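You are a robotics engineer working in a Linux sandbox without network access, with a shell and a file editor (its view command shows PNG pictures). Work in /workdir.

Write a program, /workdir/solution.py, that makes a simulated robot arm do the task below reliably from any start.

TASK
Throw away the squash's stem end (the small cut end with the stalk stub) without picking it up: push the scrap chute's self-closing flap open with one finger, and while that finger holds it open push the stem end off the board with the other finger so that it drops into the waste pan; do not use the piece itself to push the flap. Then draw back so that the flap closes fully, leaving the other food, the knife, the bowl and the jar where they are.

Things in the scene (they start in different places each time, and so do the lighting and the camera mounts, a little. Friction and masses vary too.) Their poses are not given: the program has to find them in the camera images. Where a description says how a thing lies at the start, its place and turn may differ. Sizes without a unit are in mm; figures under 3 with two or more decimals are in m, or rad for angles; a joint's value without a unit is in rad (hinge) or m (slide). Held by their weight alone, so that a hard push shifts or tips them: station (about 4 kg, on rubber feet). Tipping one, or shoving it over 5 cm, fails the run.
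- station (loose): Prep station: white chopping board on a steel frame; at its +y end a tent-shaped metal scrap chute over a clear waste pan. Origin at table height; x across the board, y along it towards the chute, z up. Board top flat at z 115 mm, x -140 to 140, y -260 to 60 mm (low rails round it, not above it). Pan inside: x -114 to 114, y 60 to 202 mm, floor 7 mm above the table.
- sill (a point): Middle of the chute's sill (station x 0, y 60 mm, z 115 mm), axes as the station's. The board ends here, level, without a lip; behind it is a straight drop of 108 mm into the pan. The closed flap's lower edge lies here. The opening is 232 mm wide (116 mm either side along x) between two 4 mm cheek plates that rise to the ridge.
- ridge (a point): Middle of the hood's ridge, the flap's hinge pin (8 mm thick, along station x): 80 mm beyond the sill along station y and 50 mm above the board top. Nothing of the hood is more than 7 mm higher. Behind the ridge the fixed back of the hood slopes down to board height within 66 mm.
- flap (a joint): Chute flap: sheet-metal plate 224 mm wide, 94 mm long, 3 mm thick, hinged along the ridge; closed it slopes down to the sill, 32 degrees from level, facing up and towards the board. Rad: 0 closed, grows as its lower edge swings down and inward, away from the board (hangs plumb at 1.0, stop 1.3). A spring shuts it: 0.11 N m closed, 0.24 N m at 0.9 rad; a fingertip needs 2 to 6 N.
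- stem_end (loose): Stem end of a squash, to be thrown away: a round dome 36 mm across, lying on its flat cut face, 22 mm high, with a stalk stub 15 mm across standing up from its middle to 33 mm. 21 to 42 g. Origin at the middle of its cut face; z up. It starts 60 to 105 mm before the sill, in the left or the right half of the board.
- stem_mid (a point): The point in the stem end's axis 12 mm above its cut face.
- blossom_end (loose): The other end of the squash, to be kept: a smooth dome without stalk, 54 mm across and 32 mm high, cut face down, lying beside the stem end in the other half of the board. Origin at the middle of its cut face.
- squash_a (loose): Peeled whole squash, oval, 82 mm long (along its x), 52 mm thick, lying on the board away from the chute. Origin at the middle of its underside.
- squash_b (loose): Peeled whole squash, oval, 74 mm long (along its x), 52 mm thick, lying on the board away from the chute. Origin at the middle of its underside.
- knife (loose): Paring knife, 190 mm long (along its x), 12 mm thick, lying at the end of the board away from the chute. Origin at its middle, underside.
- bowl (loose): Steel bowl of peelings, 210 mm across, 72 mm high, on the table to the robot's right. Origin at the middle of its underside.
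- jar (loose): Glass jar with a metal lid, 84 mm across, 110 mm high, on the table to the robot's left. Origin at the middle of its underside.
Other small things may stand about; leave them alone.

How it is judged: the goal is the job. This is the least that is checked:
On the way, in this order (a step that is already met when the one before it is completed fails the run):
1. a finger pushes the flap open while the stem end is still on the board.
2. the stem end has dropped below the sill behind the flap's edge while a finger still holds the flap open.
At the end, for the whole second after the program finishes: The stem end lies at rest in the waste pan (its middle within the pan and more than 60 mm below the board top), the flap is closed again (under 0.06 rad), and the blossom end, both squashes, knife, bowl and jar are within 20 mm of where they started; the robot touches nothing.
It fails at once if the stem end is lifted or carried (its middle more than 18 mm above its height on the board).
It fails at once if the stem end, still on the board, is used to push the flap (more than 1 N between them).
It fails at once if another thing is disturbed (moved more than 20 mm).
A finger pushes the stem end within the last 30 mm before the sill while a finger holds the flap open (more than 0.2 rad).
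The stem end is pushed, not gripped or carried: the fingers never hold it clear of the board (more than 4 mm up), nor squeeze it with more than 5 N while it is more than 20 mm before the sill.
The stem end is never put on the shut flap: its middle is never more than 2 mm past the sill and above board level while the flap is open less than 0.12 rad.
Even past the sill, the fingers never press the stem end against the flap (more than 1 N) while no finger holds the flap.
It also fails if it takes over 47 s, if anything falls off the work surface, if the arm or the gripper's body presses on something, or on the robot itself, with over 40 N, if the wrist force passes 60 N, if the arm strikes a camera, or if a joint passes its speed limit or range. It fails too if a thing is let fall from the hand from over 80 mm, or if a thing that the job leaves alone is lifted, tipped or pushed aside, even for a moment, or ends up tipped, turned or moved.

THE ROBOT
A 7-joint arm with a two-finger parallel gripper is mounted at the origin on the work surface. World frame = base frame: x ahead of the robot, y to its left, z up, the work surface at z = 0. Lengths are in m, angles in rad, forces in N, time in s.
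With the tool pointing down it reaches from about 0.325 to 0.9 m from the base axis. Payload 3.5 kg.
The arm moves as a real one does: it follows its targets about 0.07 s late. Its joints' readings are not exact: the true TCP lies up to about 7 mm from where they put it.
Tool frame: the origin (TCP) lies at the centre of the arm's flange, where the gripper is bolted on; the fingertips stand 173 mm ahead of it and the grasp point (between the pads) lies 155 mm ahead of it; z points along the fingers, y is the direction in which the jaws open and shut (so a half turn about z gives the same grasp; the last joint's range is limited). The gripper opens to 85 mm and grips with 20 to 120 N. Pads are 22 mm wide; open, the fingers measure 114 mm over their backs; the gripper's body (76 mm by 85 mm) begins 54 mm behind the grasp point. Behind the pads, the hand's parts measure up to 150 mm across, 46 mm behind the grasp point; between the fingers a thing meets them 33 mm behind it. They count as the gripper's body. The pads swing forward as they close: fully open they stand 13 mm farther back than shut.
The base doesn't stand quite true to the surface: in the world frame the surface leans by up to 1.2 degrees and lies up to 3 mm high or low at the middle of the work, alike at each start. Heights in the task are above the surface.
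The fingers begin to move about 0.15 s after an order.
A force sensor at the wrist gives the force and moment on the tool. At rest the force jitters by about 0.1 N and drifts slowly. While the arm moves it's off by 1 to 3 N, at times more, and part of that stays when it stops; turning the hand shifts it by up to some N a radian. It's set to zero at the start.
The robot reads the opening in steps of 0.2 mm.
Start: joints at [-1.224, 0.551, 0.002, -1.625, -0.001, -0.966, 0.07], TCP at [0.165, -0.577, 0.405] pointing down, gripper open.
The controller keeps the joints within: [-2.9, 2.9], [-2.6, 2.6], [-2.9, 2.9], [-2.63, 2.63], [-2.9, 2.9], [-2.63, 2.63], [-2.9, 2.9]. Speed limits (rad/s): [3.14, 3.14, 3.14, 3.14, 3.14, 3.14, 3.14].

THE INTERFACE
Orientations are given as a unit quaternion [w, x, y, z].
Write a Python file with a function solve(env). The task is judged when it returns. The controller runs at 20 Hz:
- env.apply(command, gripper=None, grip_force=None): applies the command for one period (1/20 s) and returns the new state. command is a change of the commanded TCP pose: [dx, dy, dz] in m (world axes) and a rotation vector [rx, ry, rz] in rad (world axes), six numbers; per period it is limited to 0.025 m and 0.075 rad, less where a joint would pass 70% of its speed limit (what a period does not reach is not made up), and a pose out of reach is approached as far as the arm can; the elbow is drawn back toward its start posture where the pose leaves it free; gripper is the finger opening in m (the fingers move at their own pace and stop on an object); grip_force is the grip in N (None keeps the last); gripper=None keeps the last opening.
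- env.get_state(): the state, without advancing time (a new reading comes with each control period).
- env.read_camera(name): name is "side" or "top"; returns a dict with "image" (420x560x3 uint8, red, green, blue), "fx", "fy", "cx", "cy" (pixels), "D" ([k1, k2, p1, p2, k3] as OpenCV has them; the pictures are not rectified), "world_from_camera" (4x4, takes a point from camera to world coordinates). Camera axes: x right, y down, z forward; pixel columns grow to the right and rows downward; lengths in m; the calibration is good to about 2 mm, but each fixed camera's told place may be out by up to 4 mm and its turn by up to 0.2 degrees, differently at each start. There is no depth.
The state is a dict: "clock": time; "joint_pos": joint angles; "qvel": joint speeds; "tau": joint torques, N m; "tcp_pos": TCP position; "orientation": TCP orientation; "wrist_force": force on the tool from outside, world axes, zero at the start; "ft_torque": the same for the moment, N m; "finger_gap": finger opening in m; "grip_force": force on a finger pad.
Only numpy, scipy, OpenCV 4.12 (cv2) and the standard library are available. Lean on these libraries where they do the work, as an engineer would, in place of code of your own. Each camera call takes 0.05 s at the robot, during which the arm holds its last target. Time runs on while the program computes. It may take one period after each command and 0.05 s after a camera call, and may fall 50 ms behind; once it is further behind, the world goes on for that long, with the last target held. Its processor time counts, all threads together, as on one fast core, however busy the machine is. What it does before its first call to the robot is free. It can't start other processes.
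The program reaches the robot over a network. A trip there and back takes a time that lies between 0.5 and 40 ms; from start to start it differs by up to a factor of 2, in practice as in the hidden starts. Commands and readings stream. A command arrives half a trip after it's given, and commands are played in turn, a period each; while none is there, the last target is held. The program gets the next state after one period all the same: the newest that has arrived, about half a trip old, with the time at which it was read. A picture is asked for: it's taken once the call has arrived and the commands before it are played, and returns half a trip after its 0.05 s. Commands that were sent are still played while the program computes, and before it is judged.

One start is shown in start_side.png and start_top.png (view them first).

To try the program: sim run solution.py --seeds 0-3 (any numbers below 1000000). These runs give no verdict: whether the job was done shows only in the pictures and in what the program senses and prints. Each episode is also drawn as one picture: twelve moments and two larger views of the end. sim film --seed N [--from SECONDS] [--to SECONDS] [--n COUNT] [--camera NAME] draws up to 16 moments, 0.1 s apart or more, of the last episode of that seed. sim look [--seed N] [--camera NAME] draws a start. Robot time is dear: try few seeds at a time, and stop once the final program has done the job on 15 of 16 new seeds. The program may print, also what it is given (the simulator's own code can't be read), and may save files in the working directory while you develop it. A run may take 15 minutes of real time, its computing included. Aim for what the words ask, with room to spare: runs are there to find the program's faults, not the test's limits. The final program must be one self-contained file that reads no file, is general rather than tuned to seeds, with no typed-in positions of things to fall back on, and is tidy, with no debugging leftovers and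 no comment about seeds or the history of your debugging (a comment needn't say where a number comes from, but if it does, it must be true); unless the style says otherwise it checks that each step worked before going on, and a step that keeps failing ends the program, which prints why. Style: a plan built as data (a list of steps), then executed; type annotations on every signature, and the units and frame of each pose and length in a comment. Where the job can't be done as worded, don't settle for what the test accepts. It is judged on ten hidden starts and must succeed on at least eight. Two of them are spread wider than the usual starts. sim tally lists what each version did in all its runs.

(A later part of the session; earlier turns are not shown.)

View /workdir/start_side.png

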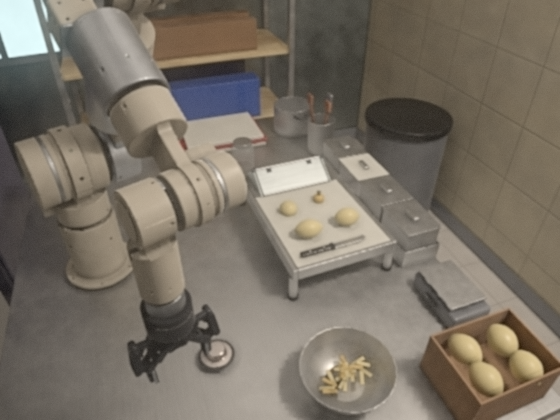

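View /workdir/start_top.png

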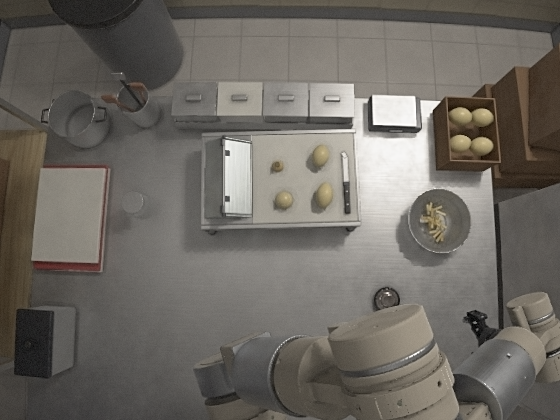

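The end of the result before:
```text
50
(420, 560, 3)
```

```bash
cd /workdir; grep -c "def solve" solution.py; cat >> solution.py <<'E'


# ---------------------------------------------------------------- steps

@dataclass(frozen=True)
class Approach:
    """Travel through free air to a hand pose over the station."""
    name: str
    hand: Hand
    seconds: float

    def run(self, arm: Arm, scene: Scene) -> None:
        arm.fly(*arm.in_world(self.hand), self.hand.gap, self.seconds)
        arm.go(self.hand)
        arm.settle()
        check_arrived(arm)


@dataclass(frozen=True)
class Move:
    """Pass through hand poses and stop at the last."""
    name: str
    path: tuple[Hand, ...]
    seconds: float
    settle: bool = False  # only where the hand ends up touching nothing

    def run(self, arm: Arm, scene: Scene) -> None:
        arm.follow(self.path, self.seconds)
        if self.settle:
            arm.settle()
        else:
            arm.rest(3)
        check_arrived(arm)


@dataclass(frozen=True)
class Touch:
    """Feel for a face of the station and shift the sill frame so that the face lies where felt."""
    name: str
    direction: tuple[float, float, float]  # of the approach; unit vector, sill frame
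    normal: tuple[float, float, float]  # of the face; unit vector, sill frame
    level: float  # m: normal . (hand's x, y, z) at contact
    axis: int  # the sill axis along which the frame is corrected

    def run(self, arm: Arm, scene: Scene) -> None:
        start = arm.hand
        for _ in range(2):
            contact = self.feel(arm)
            arm.follow((start,), 0.4)
            if contact is not None:
                error = (np.dot(self.normal, contact) - self.level) / self.normal[self.axis]  # m
                if abs(error) < 0.020:
                    shift = error * np.eye(3)[self.axis]
                    arm.origin += arm.axes.apply(shift)
                    arm.hand = shifted(start, -shift)
                    return
            arm.settle()
        raise StepFailed("did not feel it where the camera saw it")

    def feel(self, arm: Arm) -> Optional[Array]:
        """Creep on until the force steps up and stays; returns where (m, sill frame)."""
        speed, travel, threshold = 0.012, 0.036, 1.2  # m/s, m, N
        start, direction = arm.hand, np.array(self.direction)
        resistance = [0.0] * 4
        for distance in np.arange(0, travel, speed * PERIOD):
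            arm.go(shifted(start, distance * direction))
            free = np.median(resistance[-10:])
            resistance.append(-arm.force() @ direction)
            if resistance[-1] > free + threshold:
                lag = arm.axes.inv().apply(arm.measured()[0] - arm.target[0])
                if -arm.rest(2) @ direction > free + threshold:
                    return np.array([arm.hand.x, arm.hand.y, arm.hand.z]) + lag
        return None


@dataclass(frozen=True)
class Check:
    """Make sure of something before going on; one bad reading is not final."""
    name: str
    test: Callable[[Arm, Scene], None]

    def run(self, arm: Arm, scene: Scene) -> None:
        retry(lambda: self.test(arm, scene))


Step = Union[Approach, Move, Touch, Check]


def retry(action: Callable[[], Any], tries: int = 3) -> Any:
    """Return the action's result; if it keeps failing, pass its last failure on."""
    for _ in range(tries - 1):
        with suppress(StepFailed):
            return action()
    return action()


def shifted(hand: Hand, shift: Array) -> Hand:
    """The same hand pose moved by shift (m, sill frame)."""
    return replace(hand, x=hand.x + shift[0], y=hand.y + shift[1], z=hand.z + shift[2])


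def check_arrived(arm: Arm) -> None:
    miss = np.linalg.norm(arm.measured()[0] - arm.target[0])  # m
    if miss > 0.006:
        raise StepFailed(f"the hand stopped {miss * 1000:.0f} mm from its target")
    if abs(arm.state["finger_gap"] - arm.hand.gap) > 0.005:
        raise StepFailed(f"the jaws stopped at {arm.state['finger_gap'] * 1000:.0f} mm")


def check_hand_free(arm: Arm, scene: Scene) -> None:
    force = np.linalg.norm(arm.rest(2))
    if force > 4.0:
        raise StepFailed(f"a finger came down on something ({force:.1f} N)")


def check_flap_held(arm: Arm, scene: Scene) -> None:
    force = np.linalg.norm(arm.rest(3)[1:])
    if force < 1.0:
        raise StepFailed(f"the flap's spring is not pressing on the finger ({force:.1f} N)")


def check_result(arm: Arm, scene: Scene) -> None:
    """With the arm out of view: the stem end is gone, the rest is in place, the flap is shut."""
    shot = take_shot(arm.env, "top")
    food = find_food(shot, scene.sill)
    if any(map(is_stem_end, food)):
        raise StepFailed("the stem end is still in sight")
    for kept in scene.kept:
        if not any(np.linalg.norm(piece.centre - kept.centre) < 0.005 for piece in food):
            raise StepFailed("a piece that was to be kept has moved")


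# ---------------------------------------------------------------- the plan

def touch_steps(scene: Scene, lane: float) -> list[Step]:
    """Place the station by touch with shut jaws, near x = lane (m, sill frame) where possible."""
    outlines = np.vstack([piece.outline for piece in (scene.stem, *scene.kept)])
    spot_y = -0.028  # m, sill frame
    room = {x: np.linalg.norm(outlines - (x, spot_y), axis=1).min() for x in np.linspace(-0.11, 0.11, 45)}
    spot_x = max(room, key=lambda x: (min(room[x], 0.036), -abs(x - lane)))
    over_board = Hand(spot_x, spot_y, 0.014)
    by_cheek = Hand(-(CHEEK_OUTER_X + PAD_HALF_WIDTH + 0.018), 0.042, 0.016)
    over_flap = Hand(lane, 0.030, 0.039)
    sin, cos = np.sin(FLAP_SLOPE), np.cos(FLAP_SLOPE)
    return [
        Approach("go to the station", replace(over_board, z=0.100), 2.4),
        Move("come down over the board", (over_board,), 0.8, settle=True),
        Touch("touch the board", (0, 0, -1), (0, 0, 1), 0.0, axis=2),
        Move("go beside the cheek plate", (above(over_board), above(by_cheek), by_cheek), 1.8, settle=True),
        Touch("touch the cheek plate", (1, 0, 0), (-1, 0, 0), CHEEK_OUTER_X + PAD_HALF_WIDTH, axis=0),
        Move("go over the flap", (above(by_cheek), above(over_flap), over_flap), 1.8, settle=True),
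        Touch("touch the flap", (0, 0, -1), (0, -sin, cos), FLAP_THICKNESS / 2 + PAD_THICKNESS * sin, axis=1),
        Move("rise", (above(over_flap),), 0.5),
    ]


def above(hand: Hand) -> Hand:
    """The same hand pose at travelling height."""
    return replace(hand, z=TRAVEL_Z)


def entry_height(scene: Scene, behind: Hand) -> float:
    """Fingertip height (m, sill frame) for starting the push: higher if a squash is near the knuckle."""
    along = np.array([-np.sin(behind.heading), np.cos(behind.heading)])
    pad = scene.stem.centre - behind.lead * along  # m, sill frame
    room = min(np.linalg.norm(piece.outline - pad, axis=1).min() for piece in scene.kept)
    return float(np.interp(room, (0.016, 0.030), (0.013, PUSH_Z)))


def build_plan(scene: Scene) -> list[Step]:
    """The whole job as a list of steps. Hand poses are in m and rad, sill frame."""
    x, y = scene.stem.centre
    lane = float(np.clip(x, -LANE_MAX_X, LANE_MAX_X))
    wait_y = max(WAIT_Y, y + 0.004)
    heading = float(np.arctan2(x - lane, wait_y - y))
    behind = Hand(x, y, PUSH_Z, STRADDLE_GAP, heading=heading, lead=STEM_RADIUS + STRADDLE_ROOM)
    behind = replace(behind, z=entry_height(scene, behind))
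    waiting = replace(behind, x=lane, y=wait_y, z=PUSH_Z, lead=STEM_RADIUS)
    backed_off = replace(waiting, lead=STEM_RADIUS + 0.003)
    squared = replace(backed_off, heading=0.0)

    # Rear fingertip y (m), jaw gap (m), tilt (degrees). As the rear finger advances, the jaws
    # narrow and the wrist leans back, which keeps the front knuckle clear of the hinge while
    # the front fingertip opens the flap ever wider.
    sweep = tuple(Hand(lane, tip_y, PUSH_Z, gap, np.radians(tilt)) for tip_y, gap, tilt in (
        (-0.045, 0.084, 3), (-0.031, 0.080, 7), (-0.018, 0.075, 11), (-0.004, 0.064, 14),
        (0.010, 0.052, 17), (0.026, 0.038, 21), (0.042, 0.024, 25)))
    released = replace(sweep[-1], y=0.015, z=0.030)
    out_of_view = Hand(-0.100, 0.160, 0.160, released.gap)

    return [
        *touch_steps(scene, lane),
        Move("go over the stem end", (above(behind), replace(behind, z=0.045)), 1.3 + abs(heading), settle=True),
        Move("straddle the stem end", (behind,), 1.0),
        Check("the fingers stand free", check_hand_free),
        Move("push it up to the chute", (waiting,), 0.7 + np.hypot(x - lane, wait_y - y) / 0.05),
        Move("face the chute", (backed_off, squared), 0.3 + 2.0 * abs(heading)),
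        Move("push the flap open with the front finger", (replace(squared, gap=MAX_GAP),), 1.2),
        Check("the finger holds the flap", check_flap_held),
        Move("push the stem end off with the rear finger", sweep, 4.0),
        Move("hold the flap while the piece drops", sweep[-1:], 0.4),
        Check("the finger still holds the flap", check_flap_held),
        Move("let the flap close", (replace(released, z=0.010), released), 1.5),
        Move("draw back", (above(released), out_of_view), 1.6),
        Check("the job is done", check_result),
    ]


def solve(env: Any) -> None:
    """Look, plan, then run the steps in order, stopping at the first that fails."""
    try:
        scene = retry(lambda: survey(env))
    except StepFailed as failure:
        print(f"Stopped before moving: {failure}.")
        return
    arm = Arm(env, scene.sill)
    for step in build_plan(scene):
        try:
            step.run(arm, scene)
        except StepFailed as failure:
            print(f"Stopped at '{step.name}': {failure}.")
            if arm.hand is not None and arm.hand.z < TRAVEL_Z:
                with suppress(StepFailed):
                    arm.follow((above(arm.hand),), 1.5)
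            return
    print("Done: the stem end went down the chute and the flap is shut.")
E
sed -i 's/^from dataclasses/from contextlib import suppress\nfrom dataclasses/' solution.py
cat > devtail.py <<'E'

import pickle
_solve=solve
def solve(env):
    np.set_printoptions(precision=1,suppress=True)
    D=dict(log=[],pics=[]);cur=['']
    def wrap(C):
        r=C.run
        def run(self,arm,scene):
            D['sill']=scene.sill;D['shot']=scene.shot;D['stem']=scene.stem.centre;cur[:]=[self.name,arm,scene]
            r(self,arm,scene)
            if self.name in('the fingers stand free','the finger holds the flap','the finger still holds the flap','draw back'):
                D['pics'].append((self.name,env.read_camera('top'),env.read_camera('side'),arm.force()))
        C.run=run
    for C in(Approach,Move,Touch,Check):wrap(C)
    s=Arm.send
    def send(self,*a):
        s(self,*a);D['log'].append((cur[0],self.state['clock'],astuple(self.hand) if self.hand else None,self.force(),self.axes.inv().apply(self.measured()[0]-self.target[0]),self.state['finger_gap'],self.state['grip_force'],self.state['joint_pos']))
    Arm.send=send
    _solve(env)
    _,arm,sc=cur
    k='%+04d%+04d'%tuple(D['stem']*1e3)
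    fd=find_food(take_shot(env,'top'),sc.sill)
    print('id',k,'corr',arm.axes.inv().apply(arm.origin-sc.sill[:3,3])*1e3,'F',[round(float(np.linalg.norm(p[3])),1) for p in D['pics']],'moved',np.array([min(np.linalg.norm(p.centre-q.centre) for p in fd) for q in sc.kept])*1e3,'qmax',np.abs([l[-1] for l in D['log']]).max(0))
    pickle.dump(D,open(f'data/r{k}.pkl','wb'))
E
cat > looks.py <<'E'
from solution import *
import pickle,geo
for a in((-57,85,0),(-45,84,3),(-31,80,7),(-18,75,11),(-4,64,14),(10,52,17),(26,38,21),(42,24,25)):print(a,geo.f(a[0],4,a[1],a[2]))
c=pickle.load(open('data/s0.pkl','rb'))['top'][0];T=[]
np.set_printoptions(precision=0,suppress=True)
for s in range(10,60):
    class E:
        def read_camera(self,n):return dict(c,image=cv2.imread(f'looks/{s}.png')[:,:,::-1])
    try:sc=survey(E())
    except StepFailed as e:print(s,e);T.append(T[-1]*0);continue
    print(s,sc.sill[:2,3]*1e3,round(np.degrees(np.arctan2(sc.sill[1,0],sc.sill[0,0]))),'stem',sc.stem.centre*1e3,np.array([p.radius for p in[sc.stem]+sc.kept])*1e3,'room',np.array([np.linalg.norm(p.outline-sc.stem.centre,axis=1).min()-.018 for p in sc.kept])*1e3)
    v=plan_view(sc.shot,sc.sill,(-.16,.16,-.34,.1),.002).astype(np.uint8)[:,:,::-1].copy()
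    for x in(10,150):
        for y in(10,170):cv2.circle(v,(x,y),1,(0,0,255),-1)
    cv2.circle(v,tuple(np.round((sc.stem.centre+[.16,.34])/.002).astype(int)),12,(255,0,0));v=v[::-1].copy();cv2.putText(v,str(s),(60,40),0,.5,(0,255,0));T.append(v)
cv2.imwrite('top.png',np.vstack([np.hstack(T[i:i+10]) for i in range(0,50,10)]))
E
python3 looks.py; cat solution.py devtail.py > dev.py; sim run dev.py --seeds 0-1
```

View /workdir/top.png

```text
0
(-57, 85, 0) (array([36.,  4.]), np.float64(0.27), np.int64(0), np.float64(16.3), 15)
(-45, 84, 3) (array([46.9,  9.2]), np.float64(0.36), np.int64(0), np.float64(11.0), 21)
(-31, 80, 7) (array([56.3, 15.7]), np.float64(0.44), np.int64(0), np.float64(9.8), 28)
(-18, 75, 11) (array([63.5, 21.4]), np.float64(0.53), np.int64(0), np.float64(9.0), 35)
(-4, 64, 14) (array([65.9, 23.4]), np.float64(0.57), np.int64(0), np.float64(9.4), 39)
(10, 52, 17) (array([67.4, 23.9]), np.float64(0.61), np.int64(0), np.float64(9.8), 42)
(26, 38, 21) (array([68.9, 23.4]), np.float64(0.67), np.int64(0), np.float64(10.1), 47)
(42, 24, 25) (array([71. , 20.9]), np.float64(0.76), np.int64(0), np.float64(9.5), 55)
10 [521. -72.] -7 stem [-43. -85.] [16. 24. 28. 29.] room [ 69. 140.  90.]
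11 [610. -39.] -13 stem [112. -53.] [17. 24. 28. 28.] room [126. 122. 201.]
12 [589.  43.] -11 stem [ 97. -90.] [18. 24. 27. 29.] room [116.  94. 153.]
13 could not single out the stem end on the board
14 [488.  91.] 11 stem [  24. -124.] [17. 25. 28. 30.] room [58. 60. 85.]
15 no board in view (best outline match 0.67)
16 [594. -13.] -3 stem [-44. -43.] [17. 25. 29. 30.] room [ 86. 170. 128.]
17 could not single out the stem end on the board
18 [504.  51.] -10 stem [ 118. -111.] [17. 24. 27. 29.] room [141.  71. 153.]
19 could not single out the stem end on the board
20 could not single out the stem end on the board
21 could not single out the stem end on the board
22 [549. -93.] 5 stem [  52. -127.] [17. 24. 28. 29.] room [ 92.  57. 113.]
23 [505.  42.] -11 stem [-72. -44.] [17. 24. 28. 29.] room [101. 182. 135.]
24 could not single out the stem end on the board
25 could not single out the stem end on the board
26 could not single out the stem end on the board
27 [ 612. -100.] -6 stem [-110.  -86.] [16. 23. 27. 29.] room [151. 188. 114.]
28 could not single out the stem end on the board
29 [524. -78.] -11 stem [ 68. -49.] [17. 25. 29. 30.] room [ 83. 132. 178.]
30 could not single out the stem end on the board
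31 [574. 168.] 5 stem [  86. -157.] [18. 25. 28. 30.] room [143.  23. 105.]
32 [463.   3.] -5 stem [ 69. -89.] [17. 25. 29. 30.] room [103.  90. 147.]
33 [591.  90.] -8 stem [ -24. -162.] [18. 26. 29. 31.] room [77. 58. 31.]
34 could not single out the stem end on the board
35 could not single out the stem end on the board
36 could not single out the stem end on the board
37 [587. 137.] 8 stem [-74. -89.] [17. 25. 28. 29.] room [ 95. 161.  85.]
38 could not single out the stem end on the board
39 [499. 146.] -6 stem [  89. -112.] [17. 24. 28. 30.] room [108.  58. 145.]
40 [535.   9.] -12 stem [110. -72.] [17. 24. 28. 29.] room [131. 106. 198.]
41 could not single out the stem end on the board
42 could not single out the stem end on the board
43 [534.  -3.] 10 stem [-80. -55.] [17. 24. 28. 29.] room [113. 186. 127.]
44 [508. -35.] 14 stem [-50. -94.] [17. 24. 28. 30.] room [ 71. 138.  84.]
45 could not single out the stem end on the board
46 could not single out the stem end on the board
47 [579.  96.] 6 stem [ -89. -118.] [17. 24. 28. 29.] room [131. 145.  65.]
48 [584.  70.] 5 stem [113. -49.] [17. 25. 28. 30.] room [135. 128. 203.]
49 could not single out the stem end on the board
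50 [467. 239.] 14 stem [ -71. -219.] [17. 24.] room [83.]
51 [590. -52.] -6 stem [ 109. -108.] [18. 24. 29. 30.] room [135.  68. 158.]
52 [486.  -6.] -15 stem [-35. -63.] [17. 24. 28. 29.] room [ 60. 137. 108.]
53 [556. 100.] 13 stem [  88. -123.] [17. 24. 28. 29.] room [110.  61. 129.]
54 could not single out the stem end on the board
55 [552. 156.] -9 stem [  81. -144.] [17. 25. 28. 29.] room [122.  24. 119.]
56 [515.  42.] 8 stem [-86. -69.] [17. 25. 28. 30.] room [114. 171. 103.]
57 [460. -60.] -5 stem [  83. -135.] [17. 25. 28. 29.] room [115.  46. 120.]
58 could not single out the stem end on the board
59 could not single out the stem end on the board
seed 0: ran (32.77 s, 0.12 s of it while the program computed)
  peaks (forces smoothed over 0.04 s; joint_speed as a share of its limit): {'wrist_N': 12.64, 'joint_speed': 0.57}
  printed:
    Done: the stem end went down the chute and the flap is shut.
    id -033-105 corr [ 1.8 -4.6  0.5] F [0.2, 3.6, 7.5, 0.8] moved [0.3 0.2 0.2] qmax [1.2 0.7 0.3 2.1 0.5 1.1 0.8]
seed 1: ran (33.45 s, 0.12 s of it while the program computed)
  peaks (forces smoothed over 0.04 s; joint_speed as a share of its limit): {'wrist_N': 15.1, 'joint_speed': 0.51}
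  printed:
    Done: the stem end went down the chute and the flap is shut.
    id -097-086 corr [ 1.  -8.2 -0.3] F [0.2, 2.7, 7.3, 0.5] moved [0.2 0.2 0.3] qmax [1.2 0.6 0.3 2.2 0.5 1.  0.6]
seed 0 drawn, picture: /workdir/pics/film_10_0.png
seed 1 drawn, picture: /workdir/pics/film_10_1.png
2 run
```

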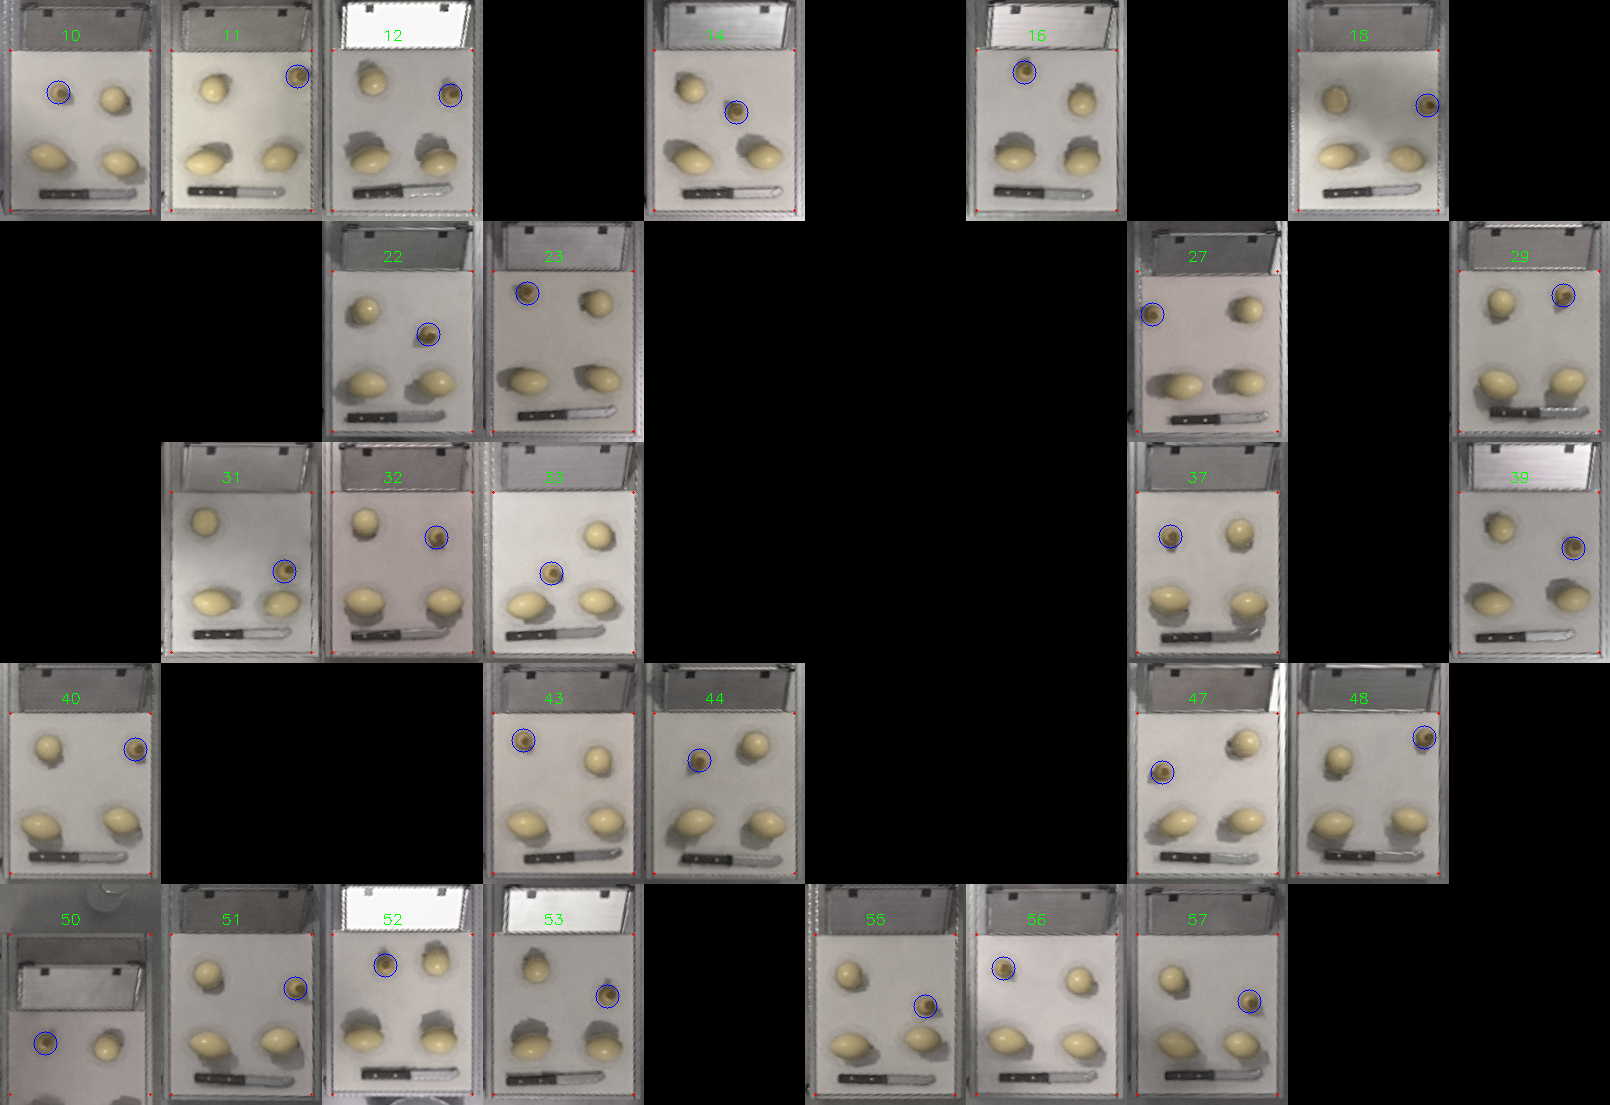

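```bash
cd /workdir; cat > l2.py <<'E'
from solution import *
import pickle
c=pickle.load(open('data/s0.pkl','rb'))['top'][0]
for s in (13,15,17,19,20,21,24,25,26,28,30,34,35,36,38,41,42,45,46,49,54,58,59):
    sh=dict(c,image=cv2.imread(f'looks/{s}.png')[:,:,::-1].astype(np.float32));g=log_grey(sh)
    try:m=refine_board(g,search_board(g))
    except StepFailed as e:print(s,e);continue
    print(s,m[:2,3].round(2),[round(p.radius*1e3,1) for p in find_food(sh,m@level_frame(0,.16,0,0))])
E
python3 l2.py
cat > pv.py <<'E'
import pickle,sys,cv2,numpy as np
rows=[]
for k in sys.argv[1:]:
    D=pickle.load(open(f'data/r{k}.pkl','rb'))
    for ci in(1,2):
        r=[]
        for p in D['pics']:
            c=p[ci];q=np.linalg.inv(c['world_from_camera'])@D['sill']@[D['stem'][0]*.7,-.03,.02,1]
            u,v=q[0]/q[2]*c['fx']+c['cx'],q[1]/q[2]*c['fy']+c['cy']
            r.append(cv2.resize(cv2.getRectSubPix(c['image'],(100,76),(round(u)+.5,round(v)+.5))[:,:,::-1],None,fx=4,fy=4,interpolation=cv2.INTER_CUBIC))
        rows.append(np.hstack(r))
w=max(r.shape[1] for r in rows)
cv2.imwrite('side.png',np.vstack([np.pad(r,((0,0),(0,w-r.shape[1]),(0,0))) for r in rows]))
E
python3 pv.py -033-105 -097-086
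cat > pl.py <<'E'
import pickle,sys,numpy as np
np.set_printoptions(suppress=True,linewidth=200,formatter={'float':lambda x:'%6.1f'%x})
L=pickle.load(open(f'data/r{sys.argv[1]}.pkl','rb'))['log']
i0=[l[0] for l in L].index('straddle the stem end')
for l in L[i0::4]:print('%-22s %5.2f'%(l[0][:22],l[1]),np.array(l[2][:4])*1e3,l[3],l[4]*1e3,'%.1f %.1f'%(l[5]*1e3,l[6]))
E
python3 pl.py -097-086; sim film --seed 0 --from 22.5 --to 27 --n 16 --camera top
```

View /workdir/side.png

```text
13 [ 0.48 -0.06] [15.7, 22.4, 26.7, 28.0]
15 no board in view (best outline match 0.67)
17 [ 0.59 -0.2 ] [16.1, 21.9, 25.4, 27.0]
19 [0.51 0.03] [15.4, 21.3, 26.9, 28.2]
20 [ 0.46 -0.18] [16.4, 23.2, 25.4, 25.9]
21 [ 0.51 -0.17] [15.3, 23.2, 27.3, 29.0]
24 [ 0.47 -0.19] [16.1, 22.3, 26.9, 28.2]
25 [ 0.62 -0.13] [14.9, 20.7, 23.1, 25.4]
26 [ 0.57 -0.21] [16.1, 22.6, 27.3, 28.8]
28 [ 0.45 -0.02] [16.9, 23.3, 26.6, 28.5]
30 [ 0.47 -0.24] [16.7, 23.2, 27.9, 29.6]
34 [ 0.5  -0.02] [14.6, 21.4]
35 [ 0.46 -0.18] [16.4, 23.0, 27.2, 28.2]
36 [ 0.51 -0.18] [15.6, 22.0, 25.7, 27.7]
38 [ 0.57 -0.04] [15.3, 20.9, 24.8, 26.5]
41 [0.58 0.1 ] [23.0]
42 [ 0.49 -0.12] [15.4, 21.9, 25.2, 27.4]
45 [ 0.57 -0.22] [17.3, 23.2, 27.4, 28.0]
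46 [ 0.49 -0.21] [15.2, 23.3, 27.7, 28.7]
49 [ 0.54 -0.07] [15.6, 22.8, 26.8, 28.3]
54 [ 0.44 -0.12] [13.9, 21.4, 25.1, 28.0]
58 [ 0.58 -0.17] [13.6, 23.1, 26.4, 27.8]
59 [0.58 0.02] [14.8, 22.9, 27.2, 28.1]
straddle the stem end  17.22 [ -98.0  -86.1   44.7   54.0] [  -0.0    0.1    0.0] [  -0.0   -0.0    0.6] 54.0 0.0
straddle the stem end  17.42 [ -98.0  -86.1   38.6   54.0] [   0.0   -0.1    0.1] [   0.2   -0.0    4.3] 54.0 0.0
straddle the stem end  17.62 [ -98.0  -86.1   27.6   54.0] [  -0.1    0.3   -0.2] [   0.0   -0.1    4.9] 54.0 0.0
straddle the stem end  17.82 [ -98.0  -86.1   15.6   54.0] [   0.2    0.1   -0.4] [   0.0   -0.1    4.4] 54.0 0.0
straddle the stem end  18.02 [ -98.0  -86.1    6.5   54.0] [   0.0    0.2   -0.1] [  -0.0   -0.0    2.8] 54.0 0.0
straddle the stem end  18.22 [ -98.0  -86.1    4.0   54.0] [   0.2   -0.2   -0.0] [  -0.1    0.0    0.1] 54.0 0.0
the fingers stand free 18.42 [ -98.0  -86.1    4.0   54.0] [  -0.0   -0.1    0.1] [  -0.0    0.1   -0.0] 54.0 0.0
push it up to the chut 18.75 [ -97.3  -84.4    4.0   54.0] [   0.1   -0.3    0.1] [  -0.6   -1.6    0.2] 54.0 0.0
push it up to the chut 18.95 [ -95.5  -79.8    4.0   54.0] [   0.0   -0.2   -0.3] [  -1.5   -2.7    0.2] 54.0 0.0
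push it up to the chut 19.15 [ -92.8  -73.1    4.0   54.0] [  -0.1   -0.5   -0.5] [  -1.3   -3.1    0.6] 54.0 0.0
push it up to the chut 19.35 [ -89.7  -65.2    4.0   54.0] [   0.1   -0.1   -0.2] [  -1.4   -3.4    0.3] 54.0 0.1
push it up to the chut 19.55 [ -86.3  -56.9    4.0   54.0] [   0.0   -0.2   -0.2] [  -1.4   -3.4    0.2] 54.0 0.1
push it up to the chut 19.75 [ -83.2  -49.0    4.0   54.0] [  -0.2   -0.5   -0.0] [  -1.3   -3.2    0.2] 54.0 0.1
push it up to the chut 19.95 [ -80.5  -42.3    4.0   54.0] [   0.1   -0.1    0.0] [  -1.0   -2.5    0.2] 54.0 0.1
push it up to the chut 20.15 [ -78.7  -37.7    4.0   54.0] [  -0.2   -0.3    0.2] [  -0.7   -1.6    0.2] 54.0 0.3
push it up to the chut 20.35 [ -78.0  -36.0    4.0   54.0] [  -0.4   -1.7    0.4] [  -0.3   -0.6    0.3] 54.0 0.7
face the chute         20.55 [ -78.0  -36.0    4.0   54.0] [  -0.5   -1.9    0.4] [   0.1    0.1    0.1] 54.0 0.8
face the chute         20.75 [ -78.0  -36.0    4.0   54.0] [  -0.4   -1.3    0.7] [   0.5    0.9   -0.0] 54.0 0.7
face the chute         20.95 [ -78.0  -36.0    4.0   54.0] [   0.2    0.2    1.6] [   0.6    1.2    0.3] 54.0 0.6
face the chute         21.15 [ -78.0  -36.0    4.0   54.0] [   1.7   -0.4    0.3] [   1.1   -0.1    0.1] 54.0 0.6
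face the chute         21.35 [ -78.0  -36.0    4.0   54.0] [   1.1   -0.2    1.0] [   0.7   -0.2    0.6] 54.0 0.6
face the chute         21.55 [ -78.0  -36.0    4.0   54.0] [   0.6    0.6    0.6] [   0.1   -0.3    0.6] 54.0 0.3
push the flap open wit 21.75 [ -78.0  -36.0    4.0   54.2] [   0.9   -0.3    0.6] [  -0.1   -0.3    0.6] 54.0 0.5
push the flap open wit 21.95 [ -78.0  -36.0    4.0   57.5] [   0.4   -1.4    0.3] [  -0.2   -1.3    0.7] 56.3 0.7
push the flap open wit 22.15 [ -78.0  -36.0    4.0   63.8] [  -0.0   -1.5    0.3] [  -0.3   -1.5    0.8] 61.9 0.8
push the flap open wit 22.35 [ -78.0  -36.0    4.0   71.4] [  -0.3   -2.0    0.5] [  -0.1   -1.5    1.1] 69.2 0.9
push the flap open wit 22.55 [ -78.0  -36.0    4.0   78.6] [  -0.2   -2.3    0.1] [   0.1   -1.3    1.2] 76.6 1.0
push the flap open wit 22.75 [ -78.0  -36.0    4.0   83.7] [   0.1   -2.7   -0.1] [   0.3   -0.8    0.9] 82.5 1.1
push the flap open wit 22.95 [ -78.0  -36.0    4.0   85.0] [   0.7   -2.7   -0.2] [   0.2   -0.1    0.3] 85.0 1.2
the finger holds the f 23.15 [ -78.0  -36.0    4.0   85.0] [   1.3   -2.5    0.2] [  -0.0   -0.1    0.3] 85.0 1.2
push the stem end off  23.49 [ -78.0  -36.3    4.0   85.0] [   1.2   -2.8   -0.1] [   0.0   -0.1    0.2] 85.0 1.2
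push the stem end off  23.69 [ -78.0  -37.4    4.0   84.8] [   1.5   -2.6   -0.1] [  -0.2   -0.2   -0.2] 85.0 1.2
push the stem end off  23.89 [ -78.0  -39.2    4.0   84.6] [   0.3   -3.2   -0.5] [  -0.5   -0.3   -0.4] 84.7 1.3
push the stem end off  24.09 [ -78.0  -41.8    4.0   84.4] [  -0.4   -3.5   -0.8] [  -0.4   -0.5   -0.2] 84.5 1.4
push the stem end off  24.29 [ -78.0  -45.0    4.0   84.0] [   0.0   -4.1   -0.6] [  -0.1   -0.6   -0.1] 84.1 1.6
push the stem end off  24.49 [ -78.0  -39.4    4.0   82.4] [   0.4   -4.5   -1.2] [  -0.1   -0.2   -0.4] 82.9 1.8
push the stem end off  24.69 [ -78.0  -33.0    4.0   80.6] [   0.1   -4.9   -1.4] [  -0.0   -0.5   -0.2] 81.1 1.9
push the stem end off  24.89 [ -78.0  -26.6    4.0   78.3] [   0.1   -6.0   -1.8] [  -0.0   -0.5   -0.2] 78.9 2.2
push the stem end off  25.09 [ -78.0  -20.0    4.0   75.8] [   0.3   -6.9   -1.8] [  -0.0   -0.8   -0.0] 76.4 2.5
push the stem end off  25.29 [ -78.0  -12.8    4.0   70.9] [   0.1   -7.3   -2.1] [   0.0   -1.3   -0.1] 72.5 2.8
push the stem end off  25.49 [ -78.0   -5.5    4.0   65.2] [  -0.2   -6.7   -1.3] [   0.1   -0.9    0.2] 66.7 2.9
push the stem end off  25.69 [ -78.0    1.7    4.0   59.1] [   0.1   -7.3   -2.7] [   0.1   -1.3    0.3] 60.8 3.0
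push the stem end off  25.89 [ -78.0    8.7    4.0   53.1] [  -0.1   -7.3   -2.6] [   0.1   -1.4    0.5] 54.7 3.1
push the stem end off  26.09 [ -78.0   16.0    4.0   46.7] [  -0.1   -8.1   -2.9] [   0.1   -1.1    1.1] 48.6 3.2
push the stem end off  26.29 [ -78.0   22.9    4.0   40.7] [  -0.6   -7.8   -2.3] [   0.1   -1.4    1.5] 42.3 3.2
push the stem end off  26.49 [ -78.0   29.0    4.0   35.4] [  -0.9   -7.4   -1.8] [   0.1   -1.5    1.6] 36.8 3.3
push the stem end off  26.69 [ -78.0   34.1    4.0   30.9] [  -1.3   -7.0    0.0] [   0.1   -1.4    1.6] 32.1 3.4
push the stem end off  26.89 [ -78.0   38.1    4.0   27.4] [  -1.3   -6.3    1.6] [   0.2   -1.3    1.6] 28.2 3.4
push the stem end off  27.09 [ -78.0   40.7    4.0   25.1] [  -1.2   -6.1    2.9] [   0.2   -1.2    1.6] 25.5 3.4
push the stem end off  27.29 [ -78.0   41.9    4.0   24.0] [  -1.4   -6.3    3.0] [   0.3   -1.0    1.4] 24.2 3.5
push the stem end off  27.49 [ -78.0   42.0    4.0   24.0] [  -1.8   -6.4    3.1] [   0.3   -1.2    1.2] 24.0 3.5
hold the flap while th 27.69 [ -78.0   42.0    4.0   24.0] [  -1.7   -6.4    3.0] [   0.3   -1.2    1.2] 24.0 3.5
hold the flap while th 27.89 [ -78.0   42.0    4.0   24.0] [  -1.8   -6.4    3.1] [   0.3   -1.2    1.2] 24.0 3.5
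the finger still holds 28.09 [ -78.0   42.0    4.0   24.0] [  -1.8   -6.4    3.1] [   0.3   -1.2    1.2] 24.0 3.5
let the flap close     28.43 [ -78.0   41.3    4.2   24.0] [  -1.8   -6.5    2.9] [   0.3   -0.5    1.1] 24.0 3.5
let the flap close     28.62 [ -78.0   36.4    5.2   24.0] [  -1.6   -5.6    2.9] [   0.4    2.4    0.7] 24.0 3.2
let the flap close     28.82 [ -78.0   28.0    7.1   24.0] [  -1.0   -1.3    7.1] [   0.5    5.0    0.7] 24.0 2.6
let the flap close     29.02 [ -78.0   17.7    9.4   24.0] [   0.1    0.3    5.2] [   0.7    6.1    0.4] 24.0 1.7
let the flap close     29.23 [ -78.0   15.0   15.9   24.0] [   0.6   -0.8    1.6] [   0.4   -0.1   -3.5] 24.0 1.2
let the flap close     29.43 [ -78.0   15.0   23.0   24.0] [  -0.0    0.2    0.2] [  -0.1   -0.0   -2.3] 24.0 0.0
let the flap close     29.62 [ -78.0   15.0   28.1   24.0] [   0.2   -0.1    0.1] [  -0.1    0.0   -1.3] 24.0 0.0
let the flap close     29.82 [ -78.0   15.0   30.0   24.0] [  -0.0   -0.1    0.2] [  -0.0    0.0    0.0] 24.0 0.0
draw back              30.02 [ -78.0   15.0   30.3   24.0] [  -0.1   -0.1    0.0] [  -0.1   -0.1    0.1] 24.0 0.0
draw back              30.23 [ -78.0   15.0   35.9   24.0] [   0.1    0.1   -0.3] [  -0.2   -0.1   -3.3] 24.0 0.0
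draw back              30.43 [ -78.0   15.0   47.4   24.0] [   0.7   -0.0   -0.3] [  -0.0    0.2   -4.6] 24.0 0.0
draw back              30.62 [ -78.0   15.0   62.5   24.0] [   0.1   -0.2    0.2] [  -0.1    0.1   -5.6] 24.0 0.0
draw back              30.82 [ -80.1   28.6   83.0   24.0] [  -0.5    1.0    0.8] [   2.0  -20.2  -11.8] 24.0 0.0
draw back              31.02 [ -88.0   80.8  113.5   24.0] [  -0.2    0.8   -0.5] [   3.3  -30.3  -12.1] 24.0 0.0
draw back              31.23 [ -94.6  124.4  139.2   24.0] [   0.0    1.1    0.7] [   1.3  -22.9   -6.9] 24.0 0.0
draw back              31.43 [ -98.9  152.8  155.8   24.0] [  -0.5    1.0    1.4] [   0.1  -12.0   -2.9] 24.0 0.0
draw back              31.62 [-100.0  160.0  160.0   24.0] [  -0.2    1.7    0.1] [  -1.1    1.3    1.8] 24.0 0.0
picture: /workdir/pics/part_0_0.png
```

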